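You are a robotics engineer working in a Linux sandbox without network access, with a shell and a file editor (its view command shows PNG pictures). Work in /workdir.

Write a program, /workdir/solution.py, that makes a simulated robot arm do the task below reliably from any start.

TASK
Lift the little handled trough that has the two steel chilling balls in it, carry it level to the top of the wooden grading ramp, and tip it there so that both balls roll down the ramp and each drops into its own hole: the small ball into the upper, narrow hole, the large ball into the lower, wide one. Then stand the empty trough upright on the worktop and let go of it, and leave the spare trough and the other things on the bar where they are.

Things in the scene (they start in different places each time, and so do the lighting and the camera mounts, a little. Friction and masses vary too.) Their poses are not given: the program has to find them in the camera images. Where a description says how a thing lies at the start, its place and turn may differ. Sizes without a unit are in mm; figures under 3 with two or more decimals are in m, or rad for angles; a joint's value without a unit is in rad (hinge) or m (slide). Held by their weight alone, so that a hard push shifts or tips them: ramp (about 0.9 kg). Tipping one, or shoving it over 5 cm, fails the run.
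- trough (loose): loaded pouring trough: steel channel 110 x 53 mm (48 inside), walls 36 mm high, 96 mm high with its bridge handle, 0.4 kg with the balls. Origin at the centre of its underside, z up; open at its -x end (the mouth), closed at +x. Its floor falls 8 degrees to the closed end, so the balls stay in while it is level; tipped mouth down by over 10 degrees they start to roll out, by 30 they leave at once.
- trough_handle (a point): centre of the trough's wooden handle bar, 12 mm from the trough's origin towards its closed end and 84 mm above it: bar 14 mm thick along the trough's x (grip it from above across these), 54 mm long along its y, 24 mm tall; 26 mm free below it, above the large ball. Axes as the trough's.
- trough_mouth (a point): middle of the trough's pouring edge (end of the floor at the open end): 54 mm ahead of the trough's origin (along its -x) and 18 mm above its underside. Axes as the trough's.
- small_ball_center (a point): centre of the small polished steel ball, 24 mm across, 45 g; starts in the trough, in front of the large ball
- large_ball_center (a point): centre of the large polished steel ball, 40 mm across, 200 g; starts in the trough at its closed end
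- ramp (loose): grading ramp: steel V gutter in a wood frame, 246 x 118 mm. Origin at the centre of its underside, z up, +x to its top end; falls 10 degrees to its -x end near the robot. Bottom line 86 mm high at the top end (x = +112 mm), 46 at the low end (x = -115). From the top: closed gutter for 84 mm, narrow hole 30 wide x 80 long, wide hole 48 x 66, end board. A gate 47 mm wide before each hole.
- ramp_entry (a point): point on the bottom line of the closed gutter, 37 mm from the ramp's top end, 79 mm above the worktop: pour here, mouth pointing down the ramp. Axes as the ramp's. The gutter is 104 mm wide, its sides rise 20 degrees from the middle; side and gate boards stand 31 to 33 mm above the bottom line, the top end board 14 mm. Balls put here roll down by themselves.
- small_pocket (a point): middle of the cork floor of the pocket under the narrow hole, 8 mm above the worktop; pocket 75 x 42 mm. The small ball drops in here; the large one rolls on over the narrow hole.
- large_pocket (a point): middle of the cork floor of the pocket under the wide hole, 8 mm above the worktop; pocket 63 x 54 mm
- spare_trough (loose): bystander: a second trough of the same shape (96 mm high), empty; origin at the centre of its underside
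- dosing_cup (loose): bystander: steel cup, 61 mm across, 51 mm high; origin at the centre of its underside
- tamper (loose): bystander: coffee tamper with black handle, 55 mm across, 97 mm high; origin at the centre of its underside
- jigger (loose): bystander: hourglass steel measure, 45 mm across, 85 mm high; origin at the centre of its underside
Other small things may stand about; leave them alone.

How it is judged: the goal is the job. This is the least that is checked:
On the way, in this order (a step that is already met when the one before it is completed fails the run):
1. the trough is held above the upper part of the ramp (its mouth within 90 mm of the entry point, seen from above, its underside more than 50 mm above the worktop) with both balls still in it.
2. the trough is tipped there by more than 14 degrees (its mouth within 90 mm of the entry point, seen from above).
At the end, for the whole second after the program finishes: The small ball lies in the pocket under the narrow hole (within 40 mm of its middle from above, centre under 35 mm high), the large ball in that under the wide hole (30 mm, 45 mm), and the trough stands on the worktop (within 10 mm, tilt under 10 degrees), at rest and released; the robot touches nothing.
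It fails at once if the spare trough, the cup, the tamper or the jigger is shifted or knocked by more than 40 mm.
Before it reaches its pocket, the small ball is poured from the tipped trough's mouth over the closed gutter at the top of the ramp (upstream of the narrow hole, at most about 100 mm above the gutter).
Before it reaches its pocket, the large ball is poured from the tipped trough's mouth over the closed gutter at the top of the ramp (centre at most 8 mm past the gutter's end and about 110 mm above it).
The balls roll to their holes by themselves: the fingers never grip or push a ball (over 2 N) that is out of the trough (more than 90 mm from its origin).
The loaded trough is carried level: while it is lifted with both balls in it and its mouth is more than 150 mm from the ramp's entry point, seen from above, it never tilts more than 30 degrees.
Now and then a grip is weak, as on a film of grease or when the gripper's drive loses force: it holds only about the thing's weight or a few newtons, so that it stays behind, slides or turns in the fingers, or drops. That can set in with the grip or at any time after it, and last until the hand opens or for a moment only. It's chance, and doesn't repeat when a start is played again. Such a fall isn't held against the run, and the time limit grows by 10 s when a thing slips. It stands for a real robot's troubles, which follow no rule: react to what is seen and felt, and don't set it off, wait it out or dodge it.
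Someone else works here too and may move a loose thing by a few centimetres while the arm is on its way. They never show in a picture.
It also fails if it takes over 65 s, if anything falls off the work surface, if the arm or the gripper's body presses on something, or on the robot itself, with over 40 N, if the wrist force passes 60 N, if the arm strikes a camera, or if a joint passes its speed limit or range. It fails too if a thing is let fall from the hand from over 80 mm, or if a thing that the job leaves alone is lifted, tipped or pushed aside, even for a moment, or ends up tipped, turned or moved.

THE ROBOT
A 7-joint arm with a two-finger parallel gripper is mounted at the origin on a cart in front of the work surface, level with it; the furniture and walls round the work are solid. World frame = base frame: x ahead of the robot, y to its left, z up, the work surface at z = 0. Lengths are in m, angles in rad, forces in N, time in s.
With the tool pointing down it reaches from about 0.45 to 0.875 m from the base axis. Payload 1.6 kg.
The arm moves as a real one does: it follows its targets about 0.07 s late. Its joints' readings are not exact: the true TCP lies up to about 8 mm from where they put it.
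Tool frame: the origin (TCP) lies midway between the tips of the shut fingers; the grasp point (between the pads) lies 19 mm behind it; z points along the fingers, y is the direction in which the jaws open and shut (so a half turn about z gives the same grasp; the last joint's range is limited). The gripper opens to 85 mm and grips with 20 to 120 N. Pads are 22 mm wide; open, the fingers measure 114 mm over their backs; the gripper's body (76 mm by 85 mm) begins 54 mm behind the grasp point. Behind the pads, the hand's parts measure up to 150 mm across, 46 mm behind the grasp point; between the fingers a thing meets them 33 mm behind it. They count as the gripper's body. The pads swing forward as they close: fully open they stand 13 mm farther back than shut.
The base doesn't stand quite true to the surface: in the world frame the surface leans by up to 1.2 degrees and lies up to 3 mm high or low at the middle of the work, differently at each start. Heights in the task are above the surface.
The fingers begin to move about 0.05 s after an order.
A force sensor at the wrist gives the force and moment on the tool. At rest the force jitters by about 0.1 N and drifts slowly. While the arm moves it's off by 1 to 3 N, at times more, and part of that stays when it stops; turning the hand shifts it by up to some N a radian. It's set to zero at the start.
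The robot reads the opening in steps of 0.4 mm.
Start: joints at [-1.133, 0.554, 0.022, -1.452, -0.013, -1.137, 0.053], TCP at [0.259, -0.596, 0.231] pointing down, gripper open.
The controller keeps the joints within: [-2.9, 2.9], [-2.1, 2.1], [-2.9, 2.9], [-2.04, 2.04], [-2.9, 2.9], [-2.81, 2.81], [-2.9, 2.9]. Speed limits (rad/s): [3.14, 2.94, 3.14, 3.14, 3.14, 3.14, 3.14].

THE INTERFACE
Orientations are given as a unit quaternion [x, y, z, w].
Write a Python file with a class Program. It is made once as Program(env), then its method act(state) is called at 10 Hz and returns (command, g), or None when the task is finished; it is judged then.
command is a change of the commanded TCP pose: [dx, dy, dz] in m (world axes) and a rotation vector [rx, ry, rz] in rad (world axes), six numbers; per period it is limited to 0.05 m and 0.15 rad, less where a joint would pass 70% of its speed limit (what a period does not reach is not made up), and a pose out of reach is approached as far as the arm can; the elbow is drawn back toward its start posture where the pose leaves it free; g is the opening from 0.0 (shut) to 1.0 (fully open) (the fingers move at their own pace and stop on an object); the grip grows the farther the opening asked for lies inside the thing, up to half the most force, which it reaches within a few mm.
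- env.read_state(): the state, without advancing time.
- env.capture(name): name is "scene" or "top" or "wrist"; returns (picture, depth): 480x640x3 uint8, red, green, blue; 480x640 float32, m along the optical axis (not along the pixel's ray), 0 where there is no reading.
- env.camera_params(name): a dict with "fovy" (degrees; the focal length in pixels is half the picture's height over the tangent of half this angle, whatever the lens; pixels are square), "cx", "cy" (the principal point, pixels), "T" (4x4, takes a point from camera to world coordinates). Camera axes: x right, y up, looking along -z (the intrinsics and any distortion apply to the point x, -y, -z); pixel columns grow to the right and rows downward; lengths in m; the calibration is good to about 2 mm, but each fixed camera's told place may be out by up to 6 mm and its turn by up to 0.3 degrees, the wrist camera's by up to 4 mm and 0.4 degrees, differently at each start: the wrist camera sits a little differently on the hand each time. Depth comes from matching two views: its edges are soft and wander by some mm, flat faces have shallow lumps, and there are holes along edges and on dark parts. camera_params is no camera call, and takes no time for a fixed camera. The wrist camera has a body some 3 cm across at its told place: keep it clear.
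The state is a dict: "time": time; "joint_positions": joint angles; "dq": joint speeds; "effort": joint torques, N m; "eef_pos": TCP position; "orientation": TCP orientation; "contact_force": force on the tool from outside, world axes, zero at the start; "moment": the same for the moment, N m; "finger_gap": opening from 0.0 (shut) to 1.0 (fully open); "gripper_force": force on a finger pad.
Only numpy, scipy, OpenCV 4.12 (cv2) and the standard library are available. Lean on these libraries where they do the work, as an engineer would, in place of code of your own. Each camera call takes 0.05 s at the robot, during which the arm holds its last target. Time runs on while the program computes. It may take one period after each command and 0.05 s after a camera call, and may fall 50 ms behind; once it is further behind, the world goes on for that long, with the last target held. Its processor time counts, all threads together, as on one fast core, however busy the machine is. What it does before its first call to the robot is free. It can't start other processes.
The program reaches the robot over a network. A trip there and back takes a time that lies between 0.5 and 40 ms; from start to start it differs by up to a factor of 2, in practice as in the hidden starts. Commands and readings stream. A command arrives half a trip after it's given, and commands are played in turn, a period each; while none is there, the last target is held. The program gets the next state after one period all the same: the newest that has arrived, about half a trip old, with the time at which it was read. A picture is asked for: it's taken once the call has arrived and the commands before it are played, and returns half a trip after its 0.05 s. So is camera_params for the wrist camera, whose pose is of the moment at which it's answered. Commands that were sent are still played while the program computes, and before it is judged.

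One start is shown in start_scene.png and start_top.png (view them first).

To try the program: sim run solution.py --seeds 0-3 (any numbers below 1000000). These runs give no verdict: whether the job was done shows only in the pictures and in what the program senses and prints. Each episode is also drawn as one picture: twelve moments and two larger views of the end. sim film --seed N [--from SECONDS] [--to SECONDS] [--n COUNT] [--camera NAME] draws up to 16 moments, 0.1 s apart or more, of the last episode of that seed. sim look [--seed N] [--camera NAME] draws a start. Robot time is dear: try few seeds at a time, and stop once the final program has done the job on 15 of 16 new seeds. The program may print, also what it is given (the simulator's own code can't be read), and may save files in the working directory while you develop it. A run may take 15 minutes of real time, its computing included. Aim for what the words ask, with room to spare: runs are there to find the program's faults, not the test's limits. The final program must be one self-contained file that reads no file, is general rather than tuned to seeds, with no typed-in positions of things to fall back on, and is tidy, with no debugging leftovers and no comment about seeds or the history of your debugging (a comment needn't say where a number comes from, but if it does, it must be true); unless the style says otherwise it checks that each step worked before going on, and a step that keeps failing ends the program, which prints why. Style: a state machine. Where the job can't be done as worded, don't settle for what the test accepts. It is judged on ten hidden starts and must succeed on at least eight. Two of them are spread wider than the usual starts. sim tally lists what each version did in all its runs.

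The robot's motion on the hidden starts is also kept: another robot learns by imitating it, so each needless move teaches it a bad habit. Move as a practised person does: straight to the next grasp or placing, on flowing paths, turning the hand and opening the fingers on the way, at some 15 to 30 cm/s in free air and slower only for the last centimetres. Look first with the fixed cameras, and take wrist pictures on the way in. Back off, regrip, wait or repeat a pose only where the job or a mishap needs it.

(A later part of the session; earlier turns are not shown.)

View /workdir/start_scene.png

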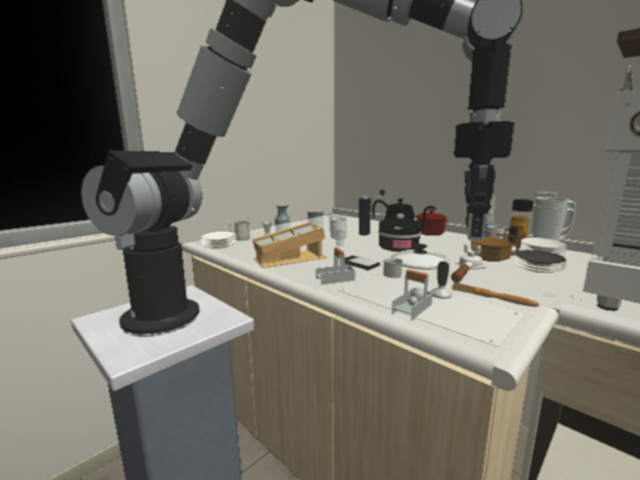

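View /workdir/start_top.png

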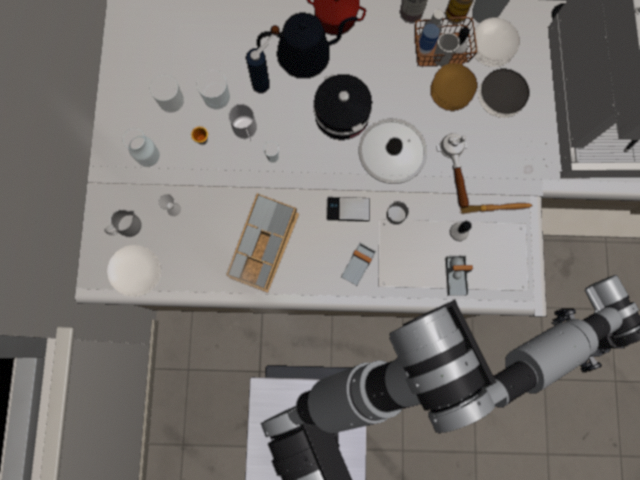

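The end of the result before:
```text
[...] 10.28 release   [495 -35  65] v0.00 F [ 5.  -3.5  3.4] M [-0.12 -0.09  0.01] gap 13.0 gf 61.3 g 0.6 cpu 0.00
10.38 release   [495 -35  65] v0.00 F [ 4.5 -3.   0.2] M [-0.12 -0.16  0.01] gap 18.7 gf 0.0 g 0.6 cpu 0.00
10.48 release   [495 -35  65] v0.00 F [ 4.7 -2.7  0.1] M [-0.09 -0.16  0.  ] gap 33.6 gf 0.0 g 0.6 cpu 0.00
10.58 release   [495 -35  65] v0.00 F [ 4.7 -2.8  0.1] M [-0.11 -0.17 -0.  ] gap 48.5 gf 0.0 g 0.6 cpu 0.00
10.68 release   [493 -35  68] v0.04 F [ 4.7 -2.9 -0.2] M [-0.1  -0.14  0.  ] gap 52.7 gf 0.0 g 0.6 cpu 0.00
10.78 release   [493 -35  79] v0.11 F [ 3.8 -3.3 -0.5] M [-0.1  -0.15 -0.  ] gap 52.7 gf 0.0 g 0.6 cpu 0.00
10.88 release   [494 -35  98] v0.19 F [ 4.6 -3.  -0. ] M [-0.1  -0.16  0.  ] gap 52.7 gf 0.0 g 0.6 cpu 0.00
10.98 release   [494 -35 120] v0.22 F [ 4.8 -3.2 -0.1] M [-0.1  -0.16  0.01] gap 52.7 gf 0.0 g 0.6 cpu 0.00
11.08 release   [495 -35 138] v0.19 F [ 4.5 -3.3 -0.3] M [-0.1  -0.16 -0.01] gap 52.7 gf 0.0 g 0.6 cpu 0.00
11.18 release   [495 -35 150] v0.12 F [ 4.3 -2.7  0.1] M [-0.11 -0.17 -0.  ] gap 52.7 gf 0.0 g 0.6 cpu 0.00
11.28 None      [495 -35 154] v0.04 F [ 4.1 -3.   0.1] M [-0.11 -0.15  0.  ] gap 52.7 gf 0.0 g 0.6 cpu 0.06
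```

View /workdir/pics/a.png

View /workdir/pics/film_20_0.png

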